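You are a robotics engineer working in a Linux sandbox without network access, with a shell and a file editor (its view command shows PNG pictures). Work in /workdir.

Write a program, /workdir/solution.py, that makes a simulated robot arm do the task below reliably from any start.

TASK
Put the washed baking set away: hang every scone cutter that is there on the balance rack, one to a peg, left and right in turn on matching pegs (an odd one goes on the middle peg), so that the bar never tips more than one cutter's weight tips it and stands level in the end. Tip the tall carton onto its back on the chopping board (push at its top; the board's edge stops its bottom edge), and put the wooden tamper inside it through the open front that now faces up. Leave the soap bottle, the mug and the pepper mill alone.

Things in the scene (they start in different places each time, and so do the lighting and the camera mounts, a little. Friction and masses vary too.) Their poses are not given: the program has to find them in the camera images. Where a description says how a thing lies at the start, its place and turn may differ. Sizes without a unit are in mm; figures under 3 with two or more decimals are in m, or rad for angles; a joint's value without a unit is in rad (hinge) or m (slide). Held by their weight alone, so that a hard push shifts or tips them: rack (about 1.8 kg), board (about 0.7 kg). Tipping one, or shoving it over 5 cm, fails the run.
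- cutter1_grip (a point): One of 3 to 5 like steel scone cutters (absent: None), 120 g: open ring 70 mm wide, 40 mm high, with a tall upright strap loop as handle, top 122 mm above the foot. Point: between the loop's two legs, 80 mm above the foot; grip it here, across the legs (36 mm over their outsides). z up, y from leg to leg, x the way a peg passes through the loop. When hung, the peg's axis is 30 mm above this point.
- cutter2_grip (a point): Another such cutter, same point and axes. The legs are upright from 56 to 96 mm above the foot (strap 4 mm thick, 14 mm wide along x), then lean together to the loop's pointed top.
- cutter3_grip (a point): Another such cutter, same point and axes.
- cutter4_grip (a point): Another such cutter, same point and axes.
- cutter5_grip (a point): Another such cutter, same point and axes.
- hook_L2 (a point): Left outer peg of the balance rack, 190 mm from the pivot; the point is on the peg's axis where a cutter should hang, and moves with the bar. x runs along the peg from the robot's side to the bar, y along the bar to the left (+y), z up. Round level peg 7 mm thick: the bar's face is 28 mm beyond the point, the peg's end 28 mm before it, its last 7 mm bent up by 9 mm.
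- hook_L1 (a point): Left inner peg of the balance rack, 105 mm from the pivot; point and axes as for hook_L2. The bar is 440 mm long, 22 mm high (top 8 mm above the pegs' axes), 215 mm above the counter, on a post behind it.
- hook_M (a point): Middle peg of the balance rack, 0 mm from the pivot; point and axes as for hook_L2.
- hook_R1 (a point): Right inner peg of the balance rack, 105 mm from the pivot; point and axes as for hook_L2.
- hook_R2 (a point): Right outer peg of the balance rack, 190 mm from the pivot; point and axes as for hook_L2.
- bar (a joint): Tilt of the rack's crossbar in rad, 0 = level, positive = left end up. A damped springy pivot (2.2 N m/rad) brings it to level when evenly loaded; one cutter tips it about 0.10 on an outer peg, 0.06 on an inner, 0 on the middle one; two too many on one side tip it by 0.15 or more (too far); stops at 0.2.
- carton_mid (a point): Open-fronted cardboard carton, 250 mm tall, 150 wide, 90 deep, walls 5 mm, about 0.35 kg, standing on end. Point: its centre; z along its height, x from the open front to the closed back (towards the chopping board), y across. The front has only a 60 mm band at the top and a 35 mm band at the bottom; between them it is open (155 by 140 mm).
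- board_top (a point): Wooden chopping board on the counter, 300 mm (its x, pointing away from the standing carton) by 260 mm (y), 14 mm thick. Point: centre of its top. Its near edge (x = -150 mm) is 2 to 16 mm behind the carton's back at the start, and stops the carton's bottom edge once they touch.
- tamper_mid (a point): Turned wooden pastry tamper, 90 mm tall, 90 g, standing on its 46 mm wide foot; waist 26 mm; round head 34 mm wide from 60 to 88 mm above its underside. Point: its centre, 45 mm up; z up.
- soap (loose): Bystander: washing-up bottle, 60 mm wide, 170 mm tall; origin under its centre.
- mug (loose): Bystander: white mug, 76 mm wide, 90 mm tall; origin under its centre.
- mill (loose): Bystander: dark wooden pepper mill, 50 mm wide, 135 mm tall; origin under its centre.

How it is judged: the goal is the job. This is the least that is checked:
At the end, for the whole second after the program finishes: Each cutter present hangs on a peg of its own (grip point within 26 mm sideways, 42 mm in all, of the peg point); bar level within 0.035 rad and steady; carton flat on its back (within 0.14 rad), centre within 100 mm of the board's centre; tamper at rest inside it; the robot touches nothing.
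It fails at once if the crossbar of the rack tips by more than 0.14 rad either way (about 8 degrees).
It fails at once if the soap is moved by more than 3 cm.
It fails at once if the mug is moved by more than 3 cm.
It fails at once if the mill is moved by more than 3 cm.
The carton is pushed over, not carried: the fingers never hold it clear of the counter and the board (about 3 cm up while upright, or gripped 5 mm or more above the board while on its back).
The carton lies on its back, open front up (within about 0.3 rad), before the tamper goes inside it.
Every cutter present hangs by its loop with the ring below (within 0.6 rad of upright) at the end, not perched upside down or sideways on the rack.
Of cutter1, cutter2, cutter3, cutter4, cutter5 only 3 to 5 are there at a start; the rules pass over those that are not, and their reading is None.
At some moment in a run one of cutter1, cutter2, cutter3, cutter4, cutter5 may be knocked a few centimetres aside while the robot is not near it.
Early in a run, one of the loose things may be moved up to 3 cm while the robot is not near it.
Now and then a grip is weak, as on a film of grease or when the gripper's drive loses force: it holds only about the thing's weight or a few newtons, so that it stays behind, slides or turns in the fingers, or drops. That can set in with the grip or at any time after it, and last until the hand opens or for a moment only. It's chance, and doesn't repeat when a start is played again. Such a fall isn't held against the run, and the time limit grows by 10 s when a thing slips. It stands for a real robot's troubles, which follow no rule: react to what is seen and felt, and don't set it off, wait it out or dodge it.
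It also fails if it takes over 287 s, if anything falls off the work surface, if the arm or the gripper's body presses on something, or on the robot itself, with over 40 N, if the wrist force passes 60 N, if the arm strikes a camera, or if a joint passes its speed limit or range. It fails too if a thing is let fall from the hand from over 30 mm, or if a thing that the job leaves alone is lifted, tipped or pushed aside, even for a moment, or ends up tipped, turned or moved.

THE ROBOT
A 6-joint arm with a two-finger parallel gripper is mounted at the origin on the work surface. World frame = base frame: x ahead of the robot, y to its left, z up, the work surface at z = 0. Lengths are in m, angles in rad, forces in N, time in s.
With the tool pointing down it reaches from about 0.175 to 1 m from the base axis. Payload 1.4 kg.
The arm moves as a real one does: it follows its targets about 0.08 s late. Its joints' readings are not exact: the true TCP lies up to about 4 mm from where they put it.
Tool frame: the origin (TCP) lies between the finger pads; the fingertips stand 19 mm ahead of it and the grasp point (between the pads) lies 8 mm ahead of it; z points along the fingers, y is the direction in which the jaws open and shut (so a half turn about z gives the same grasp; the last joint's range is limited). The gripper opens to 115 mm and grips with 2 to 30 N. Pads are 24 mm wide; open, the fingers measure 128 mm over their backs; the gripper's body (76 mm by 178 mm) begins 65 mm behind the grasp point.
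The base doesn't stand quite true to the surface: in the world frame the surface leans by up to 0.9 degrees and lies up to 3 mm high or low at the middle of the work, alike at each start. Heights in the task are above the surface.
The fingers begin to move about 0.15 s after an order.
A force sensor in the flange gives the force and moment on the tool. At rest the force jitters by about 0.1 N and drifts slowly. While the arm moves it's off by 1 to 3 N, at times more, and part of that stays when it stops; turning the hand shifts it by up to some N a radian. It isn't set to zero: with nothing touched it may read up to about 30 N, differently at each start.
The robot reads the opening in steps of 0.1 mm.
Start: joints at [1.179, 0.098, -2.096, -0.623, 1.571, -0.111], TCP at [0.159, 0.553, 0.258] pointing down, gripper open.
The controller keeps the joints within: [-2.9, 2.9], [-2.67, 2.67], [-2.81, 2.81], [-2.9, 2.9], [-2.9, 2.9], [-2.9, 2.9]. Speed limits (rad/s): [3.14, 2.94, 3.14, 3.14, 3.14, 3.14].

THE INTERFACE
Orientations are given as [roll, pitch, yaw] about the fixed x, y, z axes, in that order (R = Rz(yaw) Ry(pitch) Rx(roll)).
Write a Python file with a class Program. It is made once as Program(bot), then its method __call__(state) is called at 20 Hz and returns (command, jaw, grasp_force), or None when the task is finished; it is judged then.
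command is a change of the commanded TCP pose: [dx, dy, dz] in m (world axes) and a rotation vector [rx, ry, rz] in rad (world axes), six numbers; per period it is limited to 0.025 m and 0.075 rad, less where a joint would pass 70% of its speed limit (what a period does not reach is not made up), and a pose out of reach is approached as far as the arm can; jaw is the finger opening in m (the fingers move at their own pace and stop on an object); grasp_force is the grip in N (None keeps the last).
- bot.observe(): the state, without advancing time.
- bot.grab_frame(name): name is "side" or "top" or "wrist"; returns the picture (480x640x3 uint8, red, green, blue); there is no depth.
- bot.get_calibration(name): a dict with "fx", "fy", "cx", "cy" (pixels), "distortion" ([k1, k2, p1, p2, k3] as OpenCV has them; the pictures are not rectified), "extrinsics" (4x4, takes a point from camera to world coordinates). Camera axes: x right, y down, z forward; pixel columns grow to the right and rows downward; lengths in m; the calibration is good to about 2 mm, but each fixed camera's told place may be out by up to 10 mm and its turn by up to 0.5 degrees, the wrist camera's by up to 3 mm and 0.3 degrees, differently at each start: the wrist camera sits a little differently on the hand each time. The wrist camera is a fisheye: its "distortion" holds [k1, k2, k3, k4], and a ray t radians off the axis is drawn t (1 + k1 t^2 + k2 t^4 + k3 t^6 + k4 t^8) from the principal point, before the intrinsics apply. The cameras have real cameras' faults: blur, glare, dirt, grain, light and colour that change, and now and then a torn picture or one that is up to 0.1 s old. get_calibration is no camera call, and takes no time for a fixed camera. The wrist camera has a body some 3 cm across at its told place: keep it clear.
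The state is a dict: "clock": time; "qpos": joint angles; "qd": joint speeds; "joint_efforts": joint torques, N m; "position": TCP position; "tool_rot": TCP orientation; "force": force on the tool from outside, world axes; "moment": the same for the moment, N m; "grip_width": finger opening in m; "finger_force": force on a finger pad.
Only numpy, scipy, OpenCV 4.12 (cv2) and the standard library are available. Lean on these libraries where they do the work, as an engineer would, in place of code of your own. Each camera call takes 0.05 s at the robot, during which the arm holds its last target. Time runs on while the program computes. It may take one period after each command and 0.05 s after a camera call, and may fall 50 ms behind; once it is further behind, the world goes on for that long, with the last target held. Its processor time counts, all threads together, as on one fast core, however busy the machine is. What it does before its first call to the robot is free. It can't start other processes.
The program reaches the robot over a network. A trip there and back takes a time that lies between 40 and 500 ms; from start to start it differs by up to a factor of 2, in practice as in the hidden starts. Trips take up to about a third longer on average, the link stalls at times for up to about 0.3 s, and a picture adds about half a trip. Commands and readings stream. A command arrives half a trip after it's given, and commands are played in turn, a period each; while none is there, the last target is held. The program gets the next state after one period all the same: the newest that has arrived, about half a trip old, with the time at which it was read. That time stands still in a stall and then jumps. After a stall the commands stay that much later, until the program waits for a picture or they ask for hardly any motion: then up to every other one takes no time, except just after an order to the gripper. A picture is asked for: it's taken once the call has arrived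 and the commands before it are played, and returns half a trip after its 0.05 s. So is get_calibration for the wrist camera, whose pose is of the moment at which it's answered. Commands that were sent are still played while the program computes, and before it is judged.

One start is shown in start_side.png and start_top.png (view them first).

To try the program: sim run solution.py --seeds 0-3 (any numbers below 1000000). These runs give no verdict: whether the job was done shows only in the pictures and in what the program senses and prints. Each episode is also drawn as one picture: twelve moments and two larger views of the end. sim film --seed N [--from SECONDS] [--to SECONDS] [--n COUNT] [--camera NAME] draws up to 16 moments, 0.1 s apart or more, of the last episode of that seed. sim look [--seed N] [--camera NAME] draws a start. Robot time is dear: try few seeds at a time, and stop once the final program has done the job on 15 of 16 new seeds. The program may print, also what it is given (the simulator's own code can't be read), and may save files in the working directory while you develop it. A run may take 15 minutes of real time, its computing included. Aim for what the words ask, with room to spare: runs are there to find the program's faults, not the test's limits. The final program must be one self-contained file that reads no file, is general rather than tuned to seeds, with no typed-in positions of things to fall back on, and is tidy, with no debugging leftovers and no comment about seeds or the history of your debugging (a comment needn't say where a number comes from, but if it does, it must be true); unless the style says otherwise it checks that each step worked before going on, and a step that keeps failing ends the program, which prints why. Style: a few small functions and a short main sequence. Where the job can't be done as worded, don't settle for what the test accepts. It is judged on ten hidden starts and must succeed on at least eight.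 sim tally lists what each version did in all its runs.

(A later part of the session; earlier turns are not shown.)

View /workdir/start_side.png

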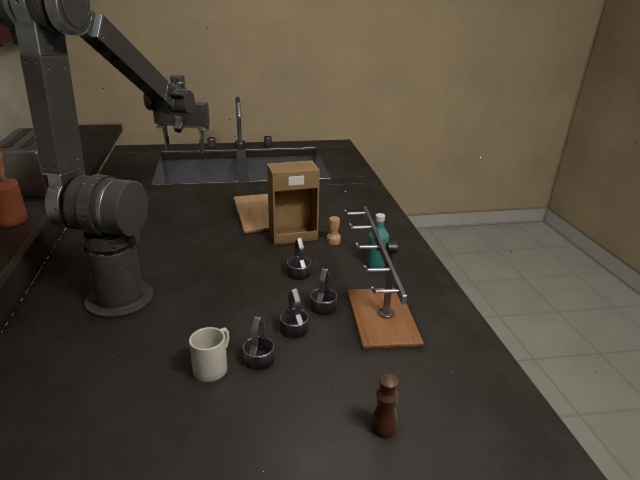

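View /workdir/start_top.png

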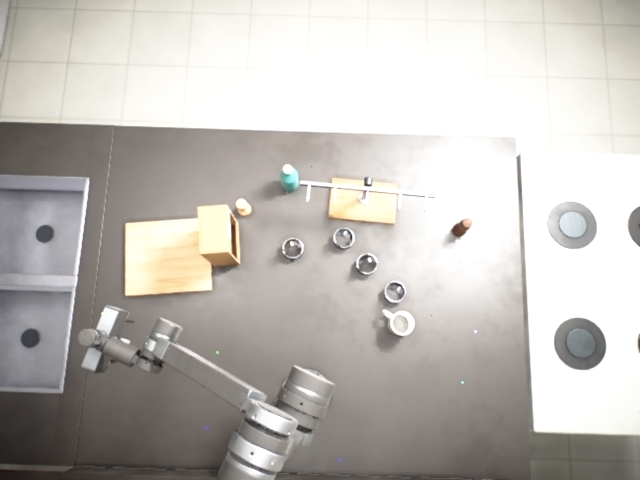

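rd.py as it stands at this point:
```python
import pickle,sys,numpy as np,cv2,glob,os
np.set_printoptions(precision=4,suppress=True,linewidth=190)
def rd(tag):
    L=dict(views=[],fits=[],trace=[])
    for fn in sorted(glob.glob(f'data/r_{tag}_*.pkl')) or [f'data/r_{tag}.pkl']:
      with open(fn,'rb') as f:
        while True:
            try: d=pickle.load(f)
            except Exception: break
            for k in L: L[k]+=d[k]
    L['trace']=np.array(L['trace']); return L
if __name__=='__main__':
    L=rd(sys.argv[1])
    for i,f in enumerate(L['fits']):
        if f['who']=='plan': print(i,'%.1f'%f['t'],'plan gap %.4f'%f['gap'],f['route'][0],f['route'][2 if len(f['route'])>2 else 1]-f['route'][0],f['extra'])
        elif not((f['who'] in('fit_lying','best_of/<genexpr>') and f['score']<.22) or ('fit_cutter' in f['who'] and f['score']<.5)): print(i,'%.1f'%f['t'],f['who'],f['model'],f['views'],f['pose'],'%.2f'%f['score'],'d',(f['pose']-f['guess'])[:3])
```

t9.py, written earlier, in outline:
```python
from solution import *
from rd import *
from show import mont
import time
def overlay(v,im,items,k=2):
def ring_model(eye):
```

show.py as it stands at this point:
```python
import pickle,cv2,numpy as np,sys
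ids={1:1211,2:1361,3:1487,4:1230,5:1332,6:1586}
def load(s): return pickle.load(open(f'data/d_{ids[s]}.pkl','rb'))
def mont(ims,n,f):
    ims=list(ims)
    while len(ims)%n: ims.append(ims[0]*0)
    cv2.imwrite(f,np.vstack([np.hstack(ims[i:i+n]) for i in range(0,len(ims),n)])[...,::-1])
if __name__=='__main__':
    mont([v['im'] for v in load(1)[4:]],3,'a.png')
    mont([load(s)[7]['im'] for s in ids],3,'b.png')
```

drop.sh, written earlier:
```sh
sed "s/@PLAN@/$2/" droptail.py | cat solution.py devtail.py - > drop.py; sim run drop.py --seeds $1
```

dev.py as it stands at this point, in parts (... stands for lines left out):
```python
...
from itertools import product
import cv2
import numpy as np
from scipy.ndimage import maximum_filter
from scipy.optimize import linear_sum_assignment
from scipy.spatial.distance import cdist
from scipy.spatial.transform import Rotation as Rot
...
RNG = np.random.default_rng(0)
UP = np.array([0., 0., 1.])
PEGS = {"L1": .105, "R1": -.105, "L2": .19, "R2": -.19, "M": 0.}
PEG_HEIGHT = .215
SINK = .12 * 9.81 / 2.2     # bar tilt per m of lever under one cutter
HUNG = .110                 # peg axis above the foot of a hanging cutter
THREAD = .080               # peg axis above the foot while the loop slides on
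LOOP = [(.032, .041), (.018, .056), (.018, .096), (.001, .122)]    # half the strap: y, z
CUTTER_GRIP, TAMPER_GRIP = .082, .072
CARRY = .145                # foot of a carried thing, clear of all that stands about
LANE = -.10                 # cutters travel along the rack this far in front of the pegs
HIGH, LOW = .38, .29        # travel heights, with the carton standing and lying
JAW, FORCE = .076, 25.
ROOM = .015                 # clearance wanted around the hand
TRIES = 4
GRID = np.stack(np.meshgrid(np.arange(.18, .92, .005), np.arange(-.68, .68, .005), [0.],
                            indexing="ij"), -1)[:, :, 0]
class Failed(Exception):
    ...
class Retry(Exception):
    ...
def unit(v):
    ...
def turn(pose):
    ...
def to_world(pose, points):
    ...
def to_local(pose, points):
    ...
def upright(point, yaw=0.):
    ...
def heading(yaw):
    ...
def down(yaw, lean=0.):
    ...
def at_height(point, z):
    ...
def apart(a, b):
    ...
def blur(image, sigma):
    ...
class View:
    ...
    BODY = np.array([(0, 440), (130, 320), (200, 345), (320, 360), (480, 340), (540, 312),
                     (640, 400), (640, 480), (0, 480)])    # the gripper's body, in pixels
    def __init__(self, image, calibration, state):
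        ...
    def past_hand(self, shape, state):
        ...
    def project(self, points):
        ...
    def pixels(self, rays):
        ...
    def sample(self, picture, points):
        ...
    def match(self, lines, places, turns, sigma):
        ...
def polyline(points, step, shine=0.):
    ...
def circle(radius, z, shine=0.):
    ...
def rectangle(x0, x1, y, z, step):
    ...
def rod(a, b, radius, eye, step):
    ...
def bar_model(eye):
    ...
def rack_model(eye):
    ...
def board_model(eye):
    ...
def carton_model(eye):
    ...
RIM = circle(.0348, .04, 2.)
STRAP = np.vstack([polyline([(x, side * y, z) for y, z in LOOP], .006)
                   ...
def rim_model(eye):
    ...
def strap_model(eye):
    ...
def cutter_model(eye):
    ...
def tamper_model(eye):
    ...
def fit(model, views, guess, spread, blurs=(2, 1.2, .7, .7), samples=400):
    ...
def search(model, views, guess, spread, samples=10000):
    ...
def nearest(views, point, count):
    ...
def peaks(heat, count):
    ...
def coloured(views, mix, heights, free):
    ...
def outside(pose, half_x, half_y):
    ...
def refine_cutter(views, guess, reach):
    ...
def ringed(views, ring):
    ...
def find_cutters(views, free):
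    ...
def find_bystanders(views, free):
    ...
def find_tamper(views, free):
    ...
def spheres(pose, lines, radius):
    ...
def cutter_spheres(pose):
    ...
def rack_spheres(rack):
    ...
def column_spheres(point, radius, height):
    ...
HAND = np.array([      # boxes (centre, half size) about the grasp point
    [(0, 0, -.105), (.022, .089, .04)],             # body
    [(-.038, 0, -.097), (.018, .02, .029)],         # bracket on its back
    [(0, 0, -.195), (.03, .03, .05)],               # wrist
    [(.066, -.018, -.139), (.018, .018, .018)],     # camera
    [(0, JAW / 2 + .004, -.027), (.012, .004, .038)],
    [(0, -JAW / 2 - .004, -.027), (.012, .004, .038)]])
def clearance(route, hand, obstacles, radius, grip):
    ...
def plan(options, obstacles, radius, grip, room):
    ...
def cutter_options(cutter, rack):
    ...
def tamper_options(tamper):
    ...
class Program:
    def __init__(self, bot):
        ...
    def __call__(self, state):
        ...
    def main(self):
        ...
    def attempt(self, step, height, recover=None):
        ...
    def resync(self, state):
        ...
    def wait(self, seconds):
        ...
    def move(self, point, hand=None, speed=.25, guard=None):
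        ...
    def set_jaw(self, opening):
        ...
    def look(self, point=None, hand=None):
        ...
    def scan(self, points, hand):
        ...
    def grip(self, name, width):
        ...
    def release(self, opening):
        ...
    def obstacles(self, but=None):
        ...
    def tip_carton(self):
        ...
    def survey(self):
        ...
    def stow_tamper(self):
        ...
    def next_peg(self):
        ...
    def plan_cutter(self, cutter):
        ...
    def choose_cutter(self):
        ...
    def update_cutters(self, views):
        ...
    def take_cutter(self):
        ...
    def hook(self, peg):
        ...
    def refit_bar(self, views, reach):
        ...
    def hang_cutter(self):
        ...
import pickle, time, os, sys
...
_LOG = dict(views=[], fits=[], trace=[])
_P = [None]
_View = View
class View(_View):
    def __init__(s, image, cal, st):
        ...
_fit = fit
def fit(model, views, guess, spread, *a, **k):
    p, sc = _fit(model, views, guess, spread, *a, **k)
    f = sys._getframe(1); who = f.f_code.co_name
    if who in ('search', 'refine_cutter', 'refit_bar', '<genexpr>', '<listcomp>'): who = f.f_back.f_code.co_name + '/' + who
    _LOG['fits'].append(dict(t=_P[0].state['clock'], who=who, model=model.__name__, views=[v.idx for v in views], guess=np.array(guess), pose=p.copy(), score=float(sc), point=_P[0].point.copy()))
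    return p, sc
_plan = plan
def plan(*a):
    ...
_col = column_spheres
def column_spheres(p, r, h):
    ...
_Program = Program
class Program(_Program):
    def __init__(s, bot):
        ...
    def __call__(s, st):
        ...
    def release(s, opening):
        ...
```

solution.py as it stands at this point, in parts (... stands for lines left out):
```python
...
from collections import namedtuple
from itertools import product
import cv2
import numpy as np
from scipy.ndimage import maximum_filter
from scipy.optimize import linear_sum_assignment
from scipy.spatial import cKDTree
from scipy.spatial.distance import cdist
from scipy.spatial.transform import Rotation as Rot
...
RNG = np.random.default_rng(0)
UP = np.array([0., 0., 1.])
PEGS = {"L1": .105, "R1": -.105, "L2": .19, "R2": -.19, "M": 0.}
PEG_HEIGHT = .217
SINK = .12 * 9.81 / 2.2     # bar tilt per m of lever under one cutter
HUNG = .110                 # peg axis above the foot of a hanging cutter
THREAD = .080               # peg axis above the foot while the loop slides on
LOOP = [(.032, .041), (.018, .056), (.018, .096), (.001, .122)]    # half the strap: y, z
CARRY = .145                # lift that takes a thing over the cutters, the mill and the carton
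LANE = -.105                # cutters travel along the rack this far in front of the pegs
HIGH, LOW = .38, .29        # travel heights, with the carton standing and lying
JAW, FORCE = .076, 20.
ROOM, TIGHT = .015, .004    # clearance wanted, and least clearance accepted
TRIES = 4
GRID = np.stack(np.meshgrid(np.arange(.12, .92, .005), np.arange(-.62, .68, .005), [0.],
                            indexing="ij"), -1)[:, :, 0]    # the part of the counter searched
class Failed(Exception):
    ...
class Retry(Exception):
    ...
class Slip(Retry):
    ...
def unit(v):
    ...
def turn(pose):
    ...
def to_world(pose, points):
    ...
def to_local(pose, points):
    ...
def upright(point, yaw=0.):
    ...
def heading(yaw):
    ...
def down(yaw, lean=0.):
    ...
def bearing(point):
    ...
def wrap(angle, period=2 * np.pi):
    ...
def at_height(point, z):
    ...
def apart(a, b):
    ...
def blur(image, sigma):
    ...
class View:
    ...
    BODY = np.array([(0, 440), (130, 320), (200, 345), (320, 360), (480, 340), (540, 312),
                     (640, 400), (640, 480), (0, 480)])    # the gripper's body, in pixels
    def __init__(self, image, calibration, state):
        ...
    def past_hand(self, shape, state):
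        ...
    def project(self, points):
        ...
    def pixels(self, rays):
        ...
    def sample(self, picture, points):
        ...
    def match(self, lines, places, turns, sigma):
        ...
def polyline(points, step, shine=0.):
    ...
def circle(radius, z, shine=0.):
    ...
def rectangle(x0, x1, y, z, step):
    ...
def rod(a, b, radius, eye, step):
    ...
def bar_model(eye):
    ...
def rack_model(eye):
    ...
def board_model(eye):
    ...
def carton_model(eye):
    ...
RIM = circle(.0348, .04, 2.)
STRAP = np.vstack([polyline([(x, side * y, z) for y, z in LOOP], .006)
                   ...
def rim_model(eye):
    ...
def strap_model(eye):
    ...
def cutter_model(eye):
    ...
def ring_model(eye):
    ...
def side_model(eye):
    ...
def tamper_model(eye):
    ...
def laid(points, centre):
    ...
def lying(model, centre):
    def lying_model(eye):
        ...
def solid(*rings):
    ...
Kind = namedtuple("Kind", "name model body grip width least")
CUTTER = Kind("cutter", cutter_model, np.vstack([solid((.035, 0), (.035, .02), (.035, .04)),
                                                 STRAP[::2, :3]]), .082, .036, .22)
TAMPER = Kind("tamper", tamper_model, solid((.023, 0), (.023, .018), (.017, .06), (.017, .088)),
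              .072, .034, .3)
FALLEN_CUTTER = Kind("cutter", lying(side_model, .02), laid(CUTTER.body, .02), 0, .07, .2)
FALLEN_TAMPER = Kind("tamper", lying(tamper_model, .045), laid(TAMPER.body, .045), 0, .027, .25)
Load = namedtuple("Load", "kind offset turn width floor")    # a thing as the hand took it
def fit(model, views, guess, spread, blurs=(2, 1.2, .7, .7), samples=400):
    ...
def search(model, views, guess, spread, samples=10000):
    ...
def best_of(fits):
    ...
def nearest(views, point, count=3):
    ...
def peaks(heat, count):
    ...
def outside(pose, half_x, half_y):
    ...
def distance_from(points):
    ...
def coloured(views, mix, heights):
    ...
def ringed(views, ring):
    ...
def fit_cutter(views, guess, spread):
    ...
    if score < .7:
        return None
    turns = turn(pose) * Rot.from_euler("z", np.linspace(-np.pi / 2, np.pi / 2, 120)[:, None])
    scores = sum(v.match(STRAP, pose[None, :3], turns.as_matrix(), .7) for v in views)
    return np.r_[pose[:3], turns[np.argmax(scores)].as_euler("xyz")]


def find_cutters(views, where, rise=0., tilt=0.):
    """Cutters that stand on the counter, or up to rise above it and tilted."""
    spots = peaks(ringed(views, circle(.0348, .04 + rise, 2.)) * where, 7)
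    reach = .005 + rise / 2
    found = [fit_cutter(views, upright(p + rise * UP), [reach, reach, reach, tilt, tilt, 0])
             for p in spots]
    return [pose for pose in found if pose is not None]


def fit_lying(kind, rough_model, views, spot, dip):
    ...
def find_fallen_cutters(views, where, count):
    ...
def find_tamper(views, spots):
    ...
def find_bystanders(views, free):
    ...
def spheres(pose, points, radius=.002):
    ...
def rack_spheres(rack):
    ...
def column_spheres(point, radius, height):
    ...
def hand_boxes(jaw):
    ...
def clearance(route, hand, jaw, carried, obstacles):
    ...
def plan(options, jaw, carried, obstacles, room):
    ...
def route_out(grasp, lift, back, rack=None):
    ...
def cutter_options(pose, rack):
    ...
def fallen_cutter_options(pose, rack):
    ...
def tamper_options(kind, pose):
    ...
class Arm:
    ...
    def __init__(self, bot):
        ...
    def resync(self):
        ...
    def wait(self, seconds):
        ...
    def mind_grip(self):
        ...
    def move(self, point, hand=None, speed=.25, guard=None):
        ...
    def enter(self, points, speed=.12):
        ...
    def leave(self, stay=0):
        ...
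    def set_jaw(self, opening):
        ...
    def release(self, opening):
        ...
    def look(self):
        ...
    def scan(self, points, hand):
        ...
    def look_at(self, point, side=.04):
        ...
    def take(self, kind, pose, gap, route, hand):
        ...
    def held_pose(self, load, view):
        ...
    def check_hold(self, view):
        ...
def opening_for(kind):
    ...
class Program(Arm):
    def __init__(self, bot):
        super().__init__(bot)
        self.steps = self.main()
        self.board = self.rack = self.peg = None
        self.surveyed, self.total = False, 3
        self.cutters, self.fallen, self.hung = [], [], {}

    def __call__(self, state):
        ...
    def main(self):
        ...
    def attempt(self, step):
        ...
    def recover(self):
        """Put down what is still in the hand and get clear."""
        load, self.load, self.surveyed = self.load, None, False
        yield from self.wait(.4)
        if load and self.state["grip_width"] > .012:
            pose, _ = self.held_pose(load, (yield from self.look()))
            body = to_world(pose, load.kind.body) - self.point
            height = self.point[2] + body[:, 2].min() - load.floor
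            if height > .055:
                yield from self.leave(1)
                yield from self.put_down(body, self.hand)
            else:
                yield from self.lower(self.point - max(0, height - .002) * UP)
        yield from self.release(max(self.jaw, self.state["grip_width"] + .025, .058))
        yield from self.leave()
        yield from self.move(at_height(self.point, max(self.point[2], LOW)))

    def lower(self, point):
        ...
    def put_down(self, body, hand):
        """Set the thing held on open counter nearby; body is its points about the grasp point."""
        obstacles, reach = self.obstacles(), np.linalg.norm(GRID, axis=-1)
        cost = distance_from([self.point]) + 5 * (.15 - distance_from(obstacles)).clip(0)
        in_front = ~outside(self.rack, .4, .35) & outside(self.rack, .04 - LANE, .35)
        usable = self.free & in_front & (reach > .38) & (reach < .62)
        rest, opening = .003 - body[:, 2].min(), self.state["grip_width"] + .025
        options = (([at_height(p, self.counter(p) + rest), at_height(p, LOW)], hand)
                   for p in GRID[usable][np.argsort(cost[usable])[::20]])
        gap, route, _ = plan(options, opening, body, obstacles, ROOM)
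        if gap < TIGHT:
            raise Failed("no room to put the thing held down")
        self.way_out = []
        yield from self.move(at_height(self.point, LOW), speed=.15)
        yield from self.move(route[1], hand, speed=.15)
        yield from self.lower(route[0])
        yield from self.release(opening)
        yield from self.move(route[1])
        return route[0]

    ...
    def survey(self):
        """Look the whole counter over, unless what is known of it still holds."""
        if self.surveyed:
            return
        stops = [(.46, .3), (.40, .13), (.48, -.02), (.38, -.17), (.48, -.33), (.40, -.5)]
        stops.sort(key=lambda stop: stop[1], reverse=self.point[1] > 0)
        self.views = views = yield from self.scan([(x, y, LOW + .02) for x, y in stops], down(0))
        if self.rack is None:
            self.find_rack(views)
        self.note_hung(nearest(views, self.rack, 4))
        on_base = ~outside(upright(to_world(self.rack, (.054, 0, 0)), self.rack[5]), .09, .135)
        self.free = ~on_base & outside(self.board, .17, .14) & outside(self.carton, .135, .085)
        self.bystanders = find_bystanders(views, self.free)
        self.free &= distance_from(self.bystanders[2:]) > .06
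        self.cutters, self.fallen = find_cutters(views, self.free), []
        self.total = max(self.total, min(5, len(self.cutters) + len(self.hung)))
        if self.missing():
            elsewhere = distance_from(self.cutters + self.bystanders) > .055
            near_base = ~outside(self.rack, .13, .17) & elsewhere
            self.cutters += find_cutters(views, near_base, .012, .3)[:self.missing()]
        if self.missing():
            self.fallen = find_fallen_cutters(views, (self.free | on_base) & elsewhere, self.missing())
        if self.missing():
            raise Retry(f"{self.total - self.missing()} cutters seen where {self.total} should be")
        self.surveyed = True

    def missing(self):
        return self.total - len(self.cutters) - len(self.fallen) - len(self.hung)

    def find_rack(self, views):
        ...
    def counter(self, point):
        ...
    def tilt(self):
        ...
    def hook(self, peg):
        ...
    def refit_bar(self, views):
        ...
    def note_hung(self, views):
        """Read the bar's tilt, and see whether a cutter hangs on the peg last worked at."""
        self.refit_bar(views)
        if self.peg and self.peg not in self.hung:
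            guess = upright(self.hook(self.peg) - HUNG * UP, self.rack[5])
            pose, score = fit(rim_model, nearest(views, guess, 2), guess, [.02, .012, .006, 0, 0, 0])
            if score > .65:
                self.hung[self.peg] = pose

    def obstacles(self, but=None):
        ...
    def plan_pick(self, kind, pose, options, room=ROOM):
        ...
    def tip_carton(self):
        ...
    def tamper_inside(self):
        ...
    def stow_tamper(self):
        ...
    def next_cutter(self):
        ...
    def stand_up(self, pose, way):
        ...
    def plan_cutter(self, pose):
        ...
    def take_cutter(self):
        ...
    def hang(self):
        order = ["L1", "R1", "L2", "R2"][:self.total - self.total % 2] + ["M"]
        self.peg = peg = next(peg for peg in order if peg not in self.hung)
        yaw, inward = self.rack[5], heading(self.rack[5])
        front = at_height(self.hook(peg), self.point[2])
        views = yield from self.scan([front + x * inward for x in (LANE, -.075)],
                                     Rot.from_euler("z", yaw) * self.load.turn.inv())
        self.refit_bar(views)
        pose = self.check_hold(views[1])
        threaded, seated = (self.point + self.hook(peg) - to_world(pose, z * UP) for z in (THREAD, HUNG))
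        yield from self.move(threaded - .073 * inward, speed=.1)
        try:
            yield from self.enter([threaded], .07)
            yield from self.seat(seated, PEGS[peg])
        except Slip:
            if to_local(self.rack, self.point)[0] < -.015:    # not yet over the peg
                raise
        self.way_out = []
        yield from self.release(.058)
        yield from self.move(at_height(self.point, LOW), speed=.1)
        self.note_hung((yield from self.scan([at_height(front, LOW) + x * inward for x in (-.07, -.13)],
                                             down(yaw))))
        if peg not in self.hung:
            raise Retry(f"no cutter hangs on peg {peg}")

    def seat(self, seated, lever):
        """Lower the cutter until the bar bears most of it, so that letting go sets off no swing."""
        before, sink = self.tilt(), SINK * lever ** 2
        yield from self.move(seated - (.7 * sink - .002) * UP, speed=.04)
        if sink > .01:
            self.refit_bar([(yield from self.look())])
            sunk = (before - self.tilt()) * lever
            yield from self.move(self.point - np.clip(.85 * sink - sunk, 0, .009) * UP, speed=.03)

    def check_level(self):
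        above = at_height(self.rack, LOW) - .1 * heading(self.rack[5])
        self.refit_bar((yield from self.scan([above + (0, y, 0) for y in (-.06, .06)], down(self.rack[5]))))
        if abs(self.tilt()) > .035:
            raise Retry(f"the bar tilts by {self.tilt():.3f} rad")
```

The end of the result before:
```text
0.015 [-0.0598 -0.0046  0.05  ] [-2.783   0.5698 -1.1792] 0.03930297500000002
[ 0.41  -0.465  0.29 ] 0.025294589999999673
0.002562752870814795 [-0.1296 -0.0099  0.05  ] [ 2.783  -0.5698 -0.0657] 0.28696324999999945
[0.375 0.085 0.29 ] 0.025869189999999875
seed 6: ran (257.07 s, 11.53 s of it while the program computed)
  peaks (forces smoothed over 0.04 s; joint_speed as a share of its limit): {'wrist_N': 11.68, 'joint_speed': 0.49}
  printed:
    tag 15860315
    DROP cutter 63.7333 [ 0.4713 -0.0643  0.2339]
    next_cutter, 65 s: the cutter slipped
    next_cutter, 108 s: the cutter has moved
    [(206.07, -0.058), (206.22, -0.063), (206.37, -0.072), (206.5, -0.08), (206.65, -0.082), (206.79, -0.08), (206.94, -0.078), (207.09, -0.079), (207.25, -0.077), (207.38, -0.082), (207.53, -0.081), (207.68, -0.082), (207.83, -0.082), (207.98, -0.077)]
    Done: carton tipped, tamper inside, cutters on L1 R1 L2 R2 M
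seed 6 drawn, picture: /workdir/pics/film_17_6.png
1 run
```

```bash
cd /workdir; python3 rd.py 15860315 | grep -v -e "find_cutters" -e "genexpr" -e "<listcomp>" | awk '!/fit_lying/' | cut -c1-180 | sed -n 17,200p; sim film --seed 6 --from 108 --to 190 --n 16 --camera wrist
```

```text
34 43.6 check_hold/held_pose tamper_model [13] [ 0.4354  0.3699  0.1448  0.     -0.0002  0.    ] 0.27 d [-0.001  -0.0013  0.0248]
41 50.0 plan gap 0.0150 [0.5156 0.0143 0.0806] [0.   0.   0.05] [ 3.1416 -0.6    -0.198 ]
49 53.6 plan gap 0.0150 [0.5158 0.0141 0.0823] [0.   0.   0.05] [ 3.1416 -0.6    -0.1452]
50 58.0 take cutter_model [18] [ 0.5137  0.0135  0.0003  0.      0.     -0.1452] 0.63 d [-0.0021 -0.0006 -0.    ]
51 60.9 check_hold/held_pose cutter_model [19] [ 0.5123  0.0143  0.0482  0.     -0.     -0.1452] 0.29 d [-0.0035  0.0002 -0.0021]
52 60.9 check_hold/held_pose cutter_model [19] [ 0.5119  0.0142  0.0488  0.      0.0035 -0.1452] 0.29 d [-0.0039  0.0001  0.0236]
53 64.7 hang/refit_bar bar_model [20, 21] [ 0.5881 -0.1611  0.2201 -0.0117  0.      0.0798] 0.56 d [-0.0026 -0.0004  0.0003]
54 77.5 note_hung/refit_bar bar_model [24, 23, 25, 26] [ 0.5909 -0.161   0.2194 -0.0095  0.      0.0778] 0.55 d [ 0.0028  0.0001 -0.0006]
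55 77.5 note_hung rim_model [25, 24] [ 0.5562 -0.0415  0.1139  0.      0.      0.0778] 0.31 d [-0.0246  0.015   0.0054]
56 77.5 bystanders  [] [ 0.81   0.005  0.595 -0.545  0.245 -0.385] 0.00 d [0.81  0.005 0.595]
231 77.5 plan gap 0.0150 [0.5331 0.0134 0.0392] [-0.1296 -0.0101  0.05  ] [ 2.783  -0.5698 -0.3845]
232 84.9 take lying_model [28] [ 0.5309  0.0141  0.0364 -0.4971  0.0057 -0.584 ] 0.35 d [-0.0021  0.0007 -0.0027]
233 89.2 check_hold/held_pose lying_model [29] [ 0.53    0.0136  0.0865 -0.4971  0.0057 -0.584 ] 0.28 d [-0.003   0.0002 -0.0027]
234 89.2 check_hold/held_pose lying_model [29] [ 0.5304  0.0129  0.0843 -0.4971 -0.0139 -0.584 ] 0.31 d [-0.0027 -0.0006  0.0201]
235 91.5 plan gap 0.0150 [0.38   0.07   0.0386] [0.     0.     0.2514] [ 2.783  -0.5698 -1.363 ]
252 103.2 plan gap 0.0150 [0.3878 0.0729 0.0331] [0.   0.   0.05] [ 3.1416  0.6    -1.5871]
253 108.5 take lying_model [32] [ 0.3778  0.0743  0.0343  0.0286  0.1031 -1.5871] 0.20 d [-0.01    0.0013  0.0012]
254 125.4 note_hung/refit_bar bar_model [36, 37, 35, 34] [ 0.5908 -0.1607  0.2198 -0.0105  0.      0.0769] 0.55 d [-0.0002  0.0003  0.0004]
255 125.4 note_hung rim_model [35, 36] [ 0.6007 -0.0616  0.1134  0.      0.      0.0769] 0.25 d [ 0.02   -0.0054  0.0046]
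256 125.4 bystanders  [] [ 0.815  0.005  0.59  -0.545  0.245 -0.385] 0.00 d [0.815 0.005 0.59 ]
431 125.4 plan gap 0.0150 [0.3772 0.0702 0.0347] [0.   0.   0.05] [ 3.1416  0.6    -1.5665]
432 133.4 take lying_model [39] [ 0.3784  0.0686  0.0358 -0.4516  0.0295 -1.5665] 0.35 d [ 0.0012 -0.0016  0.0011]
433 136.1 check_hold/held_pose lying_model [40] [ 0.3764  0.0682  0.0854 -0.4516  0.0295 -1.5665] 0.19 d [-0.0008 -0.002   0.0008]
434 136.1 check_hold/held_pose lying_model [40] [ 0.3766  0.0673  0.0851 -0.4516  0.0056 -1.5665] 0.21 d [-0.0006 -0.0028  0.0255]
435 137.1 plan gap 0.0150 [0.375  0.07   0.0301] [0.     0.     0.2599] [ 3.1416 -0.8    -1.3869]
436 149.3 stand_up/fit_cutter rim_model [42, 41] [ 0.3751  0.0696 -0.0012  0.      0.      0.    ] 1.57 d [ 0.0001 -0.0004 -0.0017]
437 149.3 plan gap 0.0150 [ 0.4806 -0.2213  0.0839] [0.   0.   0.05] [ 3.1416  0.     -0.198 ]
445 152.3 plan gap 0.0150 [ 0.4803 -0.2209  0.0847] [0.   0.   0.05] [ 3.1416  0.     -0.1716]
446 155.5 take cutter_model [45] [ 0.4797 -0.221   0.0031  0.      0.     -0.1716] 0.51 d [-0.0006 -0.0001  0.0004]
447 158.3 check_hold/held_pose cutter_model [46] [ 0.4789 -0.2205  0.0522  0.      0.     -0.1716] 0.42 d [-0.0013  0.0004 -0.0006]
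448 158.3 check_hold/held_pose cutter_model [46] [ 0.479  -0.2206  0.0517  0.     -0.0043 -0.1716] 0.42 d [-0.0013  0.0003  0.024 ]
449 161.9 hang/refit_bar bar_model [47, 48] [ 0.5908 -0.1608  0.2203 -0.0078  0.      0.0786] 0.56 d [ 0.0001 -0.0001  0.0004]
450 161.9 check_hold/held_pose cutter_model [48] [ 0.5042 -0.0618  0.1478  0.      0.      0.0769] 0.38 d [-0.0017  0.0002  0.    ]
451 161.9 check_hold/held_pose cutter_model [48] [ 0.5043 -0.0617  0.1476  0.     -0.0028  0.0769] 0.38 d [-0.0016  0.0002  0.0248]
452 168.8 note_hung/refit_bar bar_model [49, 50] [ 0.5904 -0.1602  0.2196 -0.0652  0.      0.0784] 0.58 d [-0.0004  0.0006 -0.0006]
453 168.8 note_hung rim_model [49, 50] [ 0.5812 -0.0571  0.1017  0.      0.      0.0784] 1.07 d [ 0.001  -0.0012 -0.0011]
454 168.8 plan gap 0.0150 [ 0.4828 -0.4038  0.0862] [0.   0.   0.05] [ 3.1416  0.     -0.0924]
462 172.2 plan gap 0.0150 [ 0.4811 -0.4039  0.0858] [0.   0.   0.05] [ 3.1416  0.     -0.1188]
463 175.4 take cutter_model [53] [ 0.4806 -0.4037  0.0055  0.      0.     -0.1188] 0.48 d [-0.0005  0.0002  0.0017]
464 178.3 check_hold/held_pose cutter_model [54] [ 0.4804 -0.4039  0.055   0.      0.     -0.1188] 0.40 d [-0.0007  0.0001  0.0012]
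465 178.3 check_hold/held_pose cutter_model [54] [ 0.4807 -0.4039  0.0545  0.     -0.0067 -0.1188] 0.40 d [-0.0004 -0.      0.0257]
466 181.8 hang/refit_bar bar_model [55, 56] [ 0.589  -0.1617  0.2202 -0.0643  0.      0.0806] 0.54 d [-0.0013 -0.0015  0.0005]
467 181.8 check_hold/held_pose cutter_model [56] [ 0.5207 -0.2704  0.1501  0.      0.      0.0784] 0.39 d [-0.0011  0.0003  0.0013]
468 181.8 check_hold/held_pose cutter_model [56] [ 0.5208 -0.2704  0.1497  0.     -0.0022  0.0784] 0.38 d [-0.001   0.0003  0.0259]
469 188.7 note_hung/refit_bar bar_model [57, 58] [ 0.5892 -0.1611  0.2192 -0.0065  0.      0.0821] 0.54 d [ 0.0001  0.0006 -0.0009]
470 188.7 note_hung rim_model [57, 58] [ 0.5962 -0.2657  0.1096  0.      0.      0.0821] 0.91 d [ 0.0004  0.0003 -0.0003]
471 188.7 plan gap 0.0150 [ 0.4545 -0.1     0.0824] [0.   0.   0.05] [3.1416 0.     0.5148]
479 191.8 plan gap 0.0150 [ 0.4573 -0.0999  0.0815] [0.   0.   0.05] [3.1416 0.     0.5148]
480 195.3 take cutter_model [61] [ 0.4568 -0.1005  0.0017  0.      0.      0.5148] 0.52 d [-0.0005 -0.0006  0.0022]
481 198.3 check_hold/held_pose cutter_model [62] [ 0.4562 -0.1003  0.0508  0.      0.      0.5148] 0.35 d [-0.0011 -0.0004  0.0013]
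482 198.3 check_hold/held_pose cutter_model [62] [ 0.4559 -0.1006  0.0514  0.      0.0069  0.5148] 0.35 d [-0.0014 -0.0007  0.0269]
483 201.7 hang/refit_bar bar_model [63, 64] [ 0.5913 -0.1602  0.2207 -0.0028  0.      0.0813] 0.48 d [0.0021 0.001  0.0015]
484 201.7 check_hold/held_pose cutter_model [64] [0.4955 0.0217 0.1471 0.     0.     0.0821] 0.36 d [-0.0014 -0.0002  0.0026]
485 201.7 check_hold/held_pose cutter_model [64] [ 0.4957  0.0218  0.1465  0.     -0.006   0.0821] 0.36 d [-0.0011 -0.0001  0.027 ]
486 205.3 seat/refit_bar bar_model [65] [ 0.5915 -0.1602  0.2197 -0.0374  0.      0.0765] 0.38 d [ 0.0002 -0.     -0.0011]
487 212.2 note_hung/refit_bar bar_model [80, 81] [ 0.5907 -0.1599  0.2205 -0.1052  0.      0.0804] 0.48 d [-0.0007  0.0003  0.0008]
488 212.2 note_hung rim_model [80, 81] [0.5754 0.0273 0.0879 0.     0.     0.0804] 1.38 d [ 0.0018 -0.001  -0.0026]
489 212.2 plan gap 0.0150 [0.3738 0.0683 0.0817] [0.   0.   0.05] [ 3.1416  0.     -0.2772]
497 215.0 plan gap 0.0150 [0.375  0.0694 0.0817] [0.   0.   0.05] [ 3.1416  0.     -0.2772]
498 218.2 take cutter_model [84] [ 0.3751  0.0689  0.0019  0.      0.     -0.2772] 0.52 d [ 0.0001 -0.0005  0.0021]
499 221.1 check_hold/held_pose cutter_model [85] [ 0.3732  0.0694  0.0491  0.      0.     -0.2772] 0.38 d [-0.0019 -0.     -0.0006]
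500 221.1 check_hold/held_pose cutter_model [85] [ 0.3729  0.0696  0.0501  0.      0.0098 -0.2772] 0.38 d [-0.0022  0.0002  0.0253]
501 225.8 hang/refit_bar bar_model [86, 87] [ 0.589  -0.162   0.2195 -0.1123  0.      0.0758] 0.41 d [-0.0017 -0.0022 -0.0009]
502 225.8 check_hold/held_pose cutter_model [87] [ 0.5277 -0.354   0.1447  0.      0.      0.0804] 0.38 d [-0.0014  0.0004 -0.    ]
503 225.8 check_hold/held_pose cutter_model [87] [ 0.5284 -0.354   0.1444  0.     -0.009   0.0804] 0.38 d [-0.0007  0.0004  0.0247]
504 229.5 seat/refit_bar bar_model [88] [ 0.5902 -0.1657  0.2222 -0.0327  0.      0.0729] 0.35 d [ 0.0012 -0.0037  0.0027]
505 233.8 note_hung/refit_bar bar_model [89, 90] [ 0.5884 -0.1615  0.2203 -0.0208  0.      0.0776] 0.42 d [-0.0018  0.0043 -0.0019]
506 233.8 note_hung rim_model [89, 90] [ 0.6024 -0.3505  0.1127  0.      0.      0.0776] 1.31 d [ 0.0013  0.0005 -0.0016]
507 233.8 plan gap 0.0150 [ 0.3774 -0.195   0.0843] [0.   0.   0.05] [3.1416 0.     0.198 ]
513 237.1 plan gap 0.0150 [ 0.3755 -0.197   0.0843] [0.   0.   0.05] [3.1416 0.     0.198 ]
514 240.2 take cutter_model [93] [ 0.3753 -0.1964  0.0033  0.      0.      0.198 ] 0.49 d [-0.0003  0.0005  0.001 ]
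515 243.1 check_hold/held_pose cutter_model [94] [ 0.3742 -0.1968  0.0511  0.      0.      0.198 ] 0.34 d [-0.0014  0.0001 -0.0012]
516 243.1 check_hold/held_pose cutter_model [94] [ 0.3742 -0.1968  0.0509  0.     -0.0013  0.198 ] 0.34 d [-0.0013  0.0001  0.0236]
517 246.4 hang/refit_bar bar_model [95, 96] [ 0.5905 -0.1613  0.2206 -0.0186  0.      0.0797] 0.47 d [0.0022 0.0001 0.0003]
518 246.4 check_hold/held_pose cutter_model [96] [ 0.51   -0.1671  0.1468  0.      0.      0.0776] 0.35 d [-0.0016  0.0003 -0.0005]
519 246.4 check_hold/held_pose cutter_model [96] [ 0.51   -0.1671  0.1466  0.     -0.0011  0.0776] 0.35 d [-0.0016  0.0003  0.0243]
520 253.1 note_hung/refit_bar bar_model [97, 98] [ 0.5896 -0.1611  0.2199 -0.0159  0.      0.0816] 0.48 d [-0.0009  0.0003 -0.0007]
521 253.1 note_hung rim_model [97, 98] [ 0.59   -0.1619  0.1116  0.      0.      0.0816] 0.71 d [ 0.0023 -0.0007  0.0017]
522 255.7 check_level/refit_bar bar_model [99, 100] [ 0.5904 -0.1611  0.2205 -0.0171  0.      0.08  ] 0.46 d [ 0.0008 -0.0001  0.0006]
picture: /workdir/pics/part_2_6.png
```

```bash
cd /workdir; cat > ov.py <<'EOF'
# overlay logged fits: python3 ov.py tag i j k
import solution as S
from t9 import *
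L=rd(sys.argv[1]);out=[]
for a in sys.argv[2:]:
    f=L['fits'][int(a)]
    m=getattr(S,f['model'],None) or (S.FALLEN_CUTTER.model if f['pose'][2]>.03 else S.FALLEN_TAMPER.model)
    d=L['views'][f['views'][-1]]
    out.append(overlay(View(d['im'],d['cal'],d['st']),d['im'],[(m,f['pose'])],1.5)[:560])
mont(out,2,'a.png')
EOF
python3 ov.py 15860315 253 486 504 521
python3 -c "
from rd import *
from show import mont
L=rd(15860315);V=L['views'][65:80]
mont([cv2.resize(v['im'][150:260,480:620],None,fx=2.7,fy=2.7,interpolation=cv2.INTER_CUBIC) for v in V],5,'b.png')
T=L['trace'];F=T[:,6:9];k=np.linalg.norm(F[10:]-F[:-10],axis=1);i=np.argsort(-k)[:5];print(T[i+10,0],k[i],F[i+10]-F[i])
"
```

View /workdir/a.png

View /workdir/b.png

```text
[97.2167 97.7167 97.3167 97.2667 97.8167] [15.9419 15.0234 12.2876 11.4752 11.2041] [[ -2.2938   0.4938  15.7683]
 [  2.7326  -0.4823 -14.7649]
 [ -1.9642  -0.321   12.1254]
 [ -1.527   -0.3624  11.3673]
 [  2.1978   0.607  -10.9697]]
```

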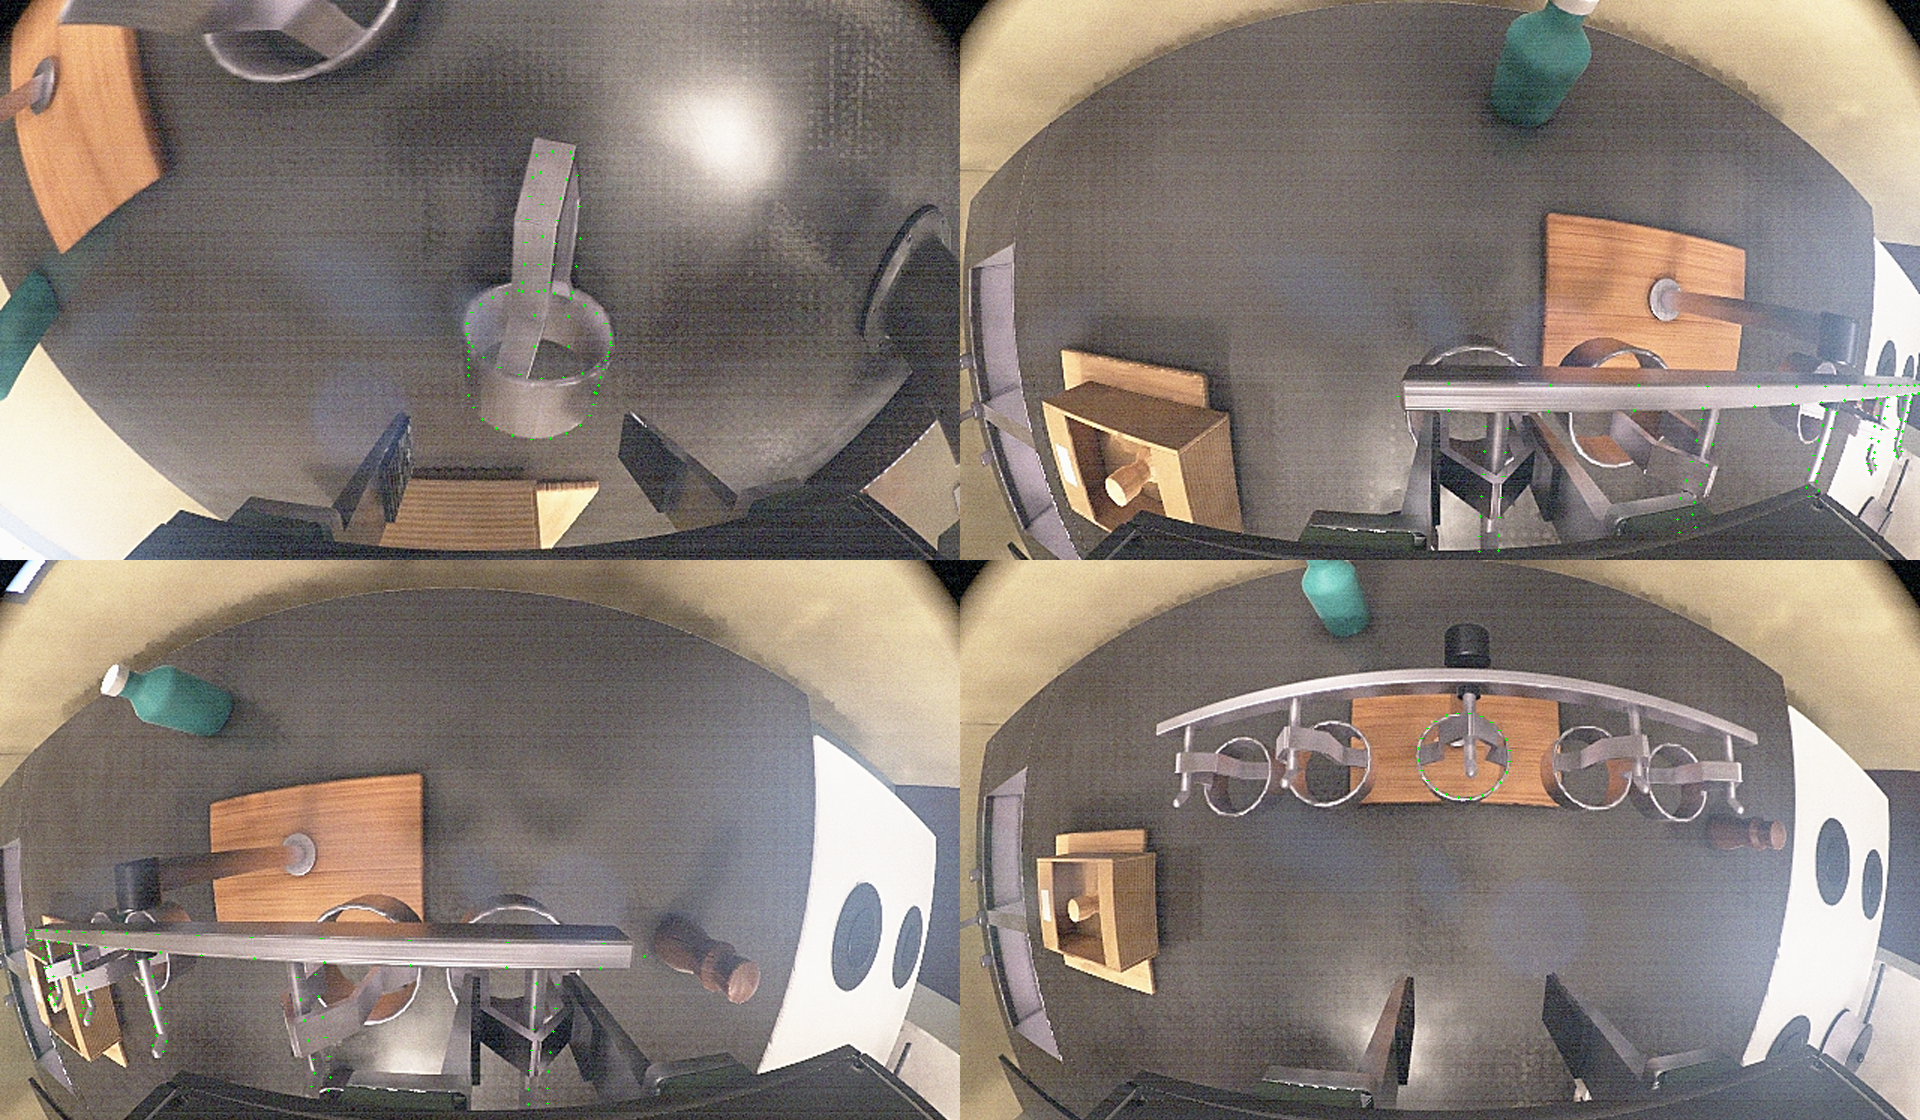

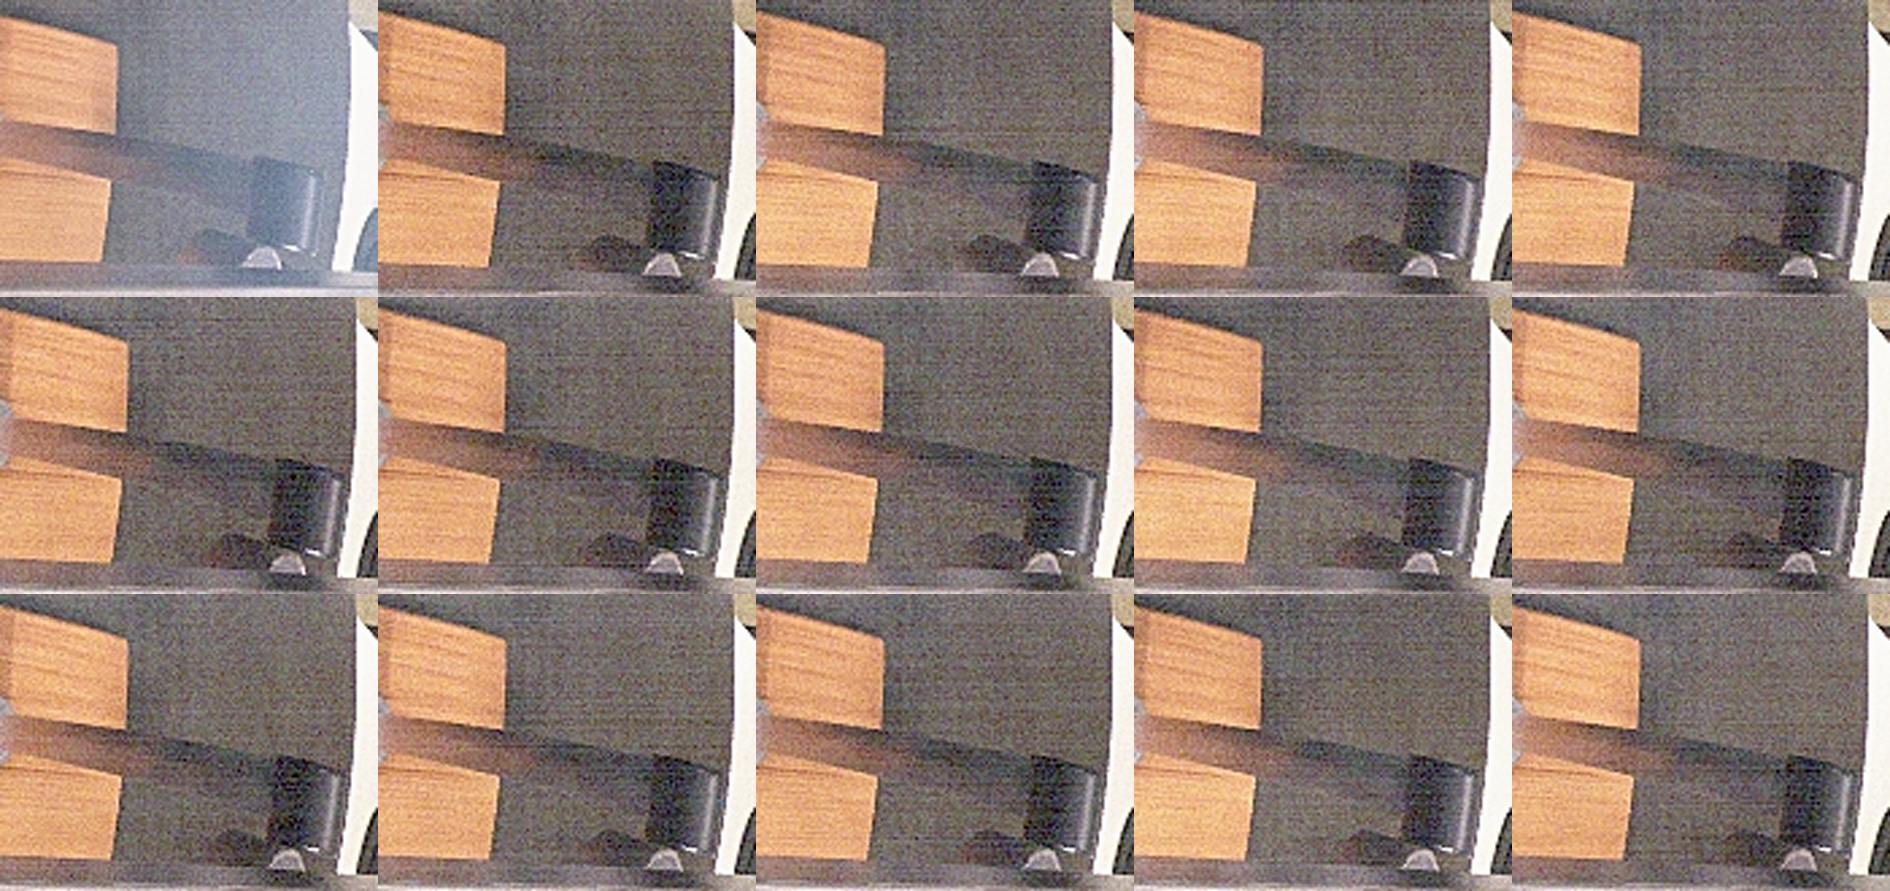

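```bash
cd /workdir; python3 - <<'EOF'
s=open('solution.py').read()
def rep(a,b):
    global s
    assert s.count(a)==1,(s.count(a),a)
    s=s.replace(a,b)
a=s.index("    def seat(self");b=s.index("    def check_level")
s=s[:a]+s[b:]
rep('''            yield from self.seat(seated, PEGS[peg])
''','''            yield from self.move(seated - (.7 * SINK * PEGS[peg] ** 2 - .002) * UP, speed=.04)
''')
rep("            if score > .65:\n                self.hung","            if score > .5:\n                self.hung")
rep("rest, opening = .003 -","rest, opening = .006 -")
rep('''        yield from self.release(max(self.jaw, self.state["grip_width"] + .025, .058))
''','''        if self.jaw == 0:
            yield from self.release(max(self.state["grip_width"] + .025, .058))
''')
rep('''        yield from self.wait(.4)
        if load and''','''        self.dropped |= load is not None
        yield from self.wait(.4)
        if load and''')
rep('''        if peg not in self.hung:
            raise Retry''','''        if peg not in self.hung:
            self.dropped = True
            raise Retry''')
rep('''            raise Retry(f"no cutter hangs on peg {peg}")
''','''            raise Retry(f"no cutter hangs on peg {peg}")
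        if len(self.hung) == 2:    # count again, as the count decides the remaining pegs
            self.surveyed = False
''')
rep("self.surveyed, self.total = False, 3","self.surveyed, self.dropped, self.total = False, False, 3")
rep("self.total = max(self.total, min(5, len(self.cutters) + len(self.hung)))","self.total = np.clip(len(self.cutters) + len(self.hung), self.total if self.dropped else 3, 5)")
rep("self.rack[5]), .09, .135)","self.rack[5]), .105, .15)")
rep("return self.total - len(self.cutters) - len(self.fallen) - len(self.hung)","return max(0, self.total - len(self.cutters) - len(self.fallen) - len(self.hung))")
open('solution.py','w').write(s)
EOF
cat > t13.py <<'EOF'
from solution import *
from rd import *
for tag in (12110170,13610018,14870184,12300306,13320065,15860315):
    L=rd(tag);c=L['fits'][5]['pose']
    floor=[to_world(c,(.04,y,z)) for y,z in product((-.025,.025),(-.06,-.012,.035))]
    for idx in ((3,4),(5,6),(13,14) if tag!=15860315 else (14,15)):
        W=[View(d['im'],d['cal'],d['st']) for d in [L['views'][i] for i in idx]]
        a=best_of(fit(tamper_model,W,upright(p),[.025,.025,.008,0,0,0],samples=600) for p in floor)
        b=best_of(fit_lying(FALLEN_TAMPER,FALLEN_TAMPER.model,W,p+.021*UP,.05) for p in floor)
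        print(tag,idx,'%.2f %.2f'%(a[1],b[1]),to_local(c,a[0][:3]),to_local(c,b[0][:3]))
EOF
OMP_NUM_THREADS=1 python3 t13.py; bash drop.sh 3 "{1:3.3}"
```

```text
12110170 (3, 4) 0.16 0.38 [ 0.0429  0.0545 -0.0742] [0.014  0.0431 0.0271]
12110170 (5, 6) 0.16 0.29 [ 0.0466  0.0326 -0.0492] [ 0.0126  0.034  -0.0323]
12110170 (13, 14) 0.55 0.33 [ 0.0403  0.0012 -0.0083] [ 0.0059 -0.0338  0.0325]
13610018 (3, 4) 0.17 0.34 [0.0417 0.0544 0.05  ] [ 0.0163 -0.0458  0.0277]
13610018 (5, 6) 0.20 0.28 [0.0429 0.058  0.0519] [0.0191 0.0559 0.06  ]
13610018 (13, 14) 0.60 0.36 [ 0.0396 -0.0005 -0.0113] [ 0.0353  0.0042 -0.0336]
14870184 (3, 4) 0.19 0.38 [0.0285 0.0416 0.0479] [ 0.0266 -0.0465  0.0282]
14870184 (5, 6) 0.22 0.29 [ 0.0368 -0.0546 -0.0613] [ 0.0052 -0.0304  0.0478]
14870184 (13, 14) 0.61 0.34 [ 0.0388  0.0002 -0.0118] [ 0.0143  0.0234 -0.0587]
12300306 (3, 4) 0.19 0.35 [0.0382 0.0555 0.0495] [0.0296 0.0475 0.0291]
12300306 (5, 6) 0.14 0.29 [ 0.0297 -0.046  -0.0344] [ 0.0139 -0.0254  0.0585]
12300306 (13, 14) 0.51 0.26 [ 0.0412 -0.0003 -0.0114] [ 0.0014 -0.0311 -0.0108]
13320065 (3, 4) 0.24 0.38 [ 0.0512 -0.0455  0.0511] [0.0214 0.031  0.0288]
13320065 (5, 6) 0.21 0.28 [ 0.0442 -0.0418  0.0495] [ 0.0243 -0.0223  0.0431]
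13320065 (13, 14) 0.51 0.31 [ 0.0433  0.0002 -0.0118] [ 0.0389  0.0033 -0.055 ]
15860315 (3, 4) 0.12 0.32 [0.032  0.0417 0.0488] [0.0288 0.0289 0.0289]
15860315 (5, 6) 0.15 0.28 [ 0.0442 -0.0579 -0.0747] [ 0.0255  0.0786 -0.0523]
15860315 (14, 15) 0.49 0.28 [ 0.0383  0.0004 -0.0126] [ 0.0265 -0.0252 -0.0105]
seed 3: ran (184.7 s, 10.54 s of it while the program computed)
  peaks (forces smoothed over 0.04 s; joint_speed as a share of its limit): {'wrist_N': 2.45, 'joint_speed': 0.46}
  printed:
    tag 14870184
    stow_tamper, 39 s: poor grip on the tamper: 34 mm, 3 N
    DROP cutter 70.4667 [ 0.5271 -0.0501  0.2361]
    next_cutter, 71 s: the cutter slipped
    Done: carton tipped, tamper inside, cutters on L1 R1 M
seed 3 drawn, picture: /workdir/pics/film_18_3.png
1 run
```

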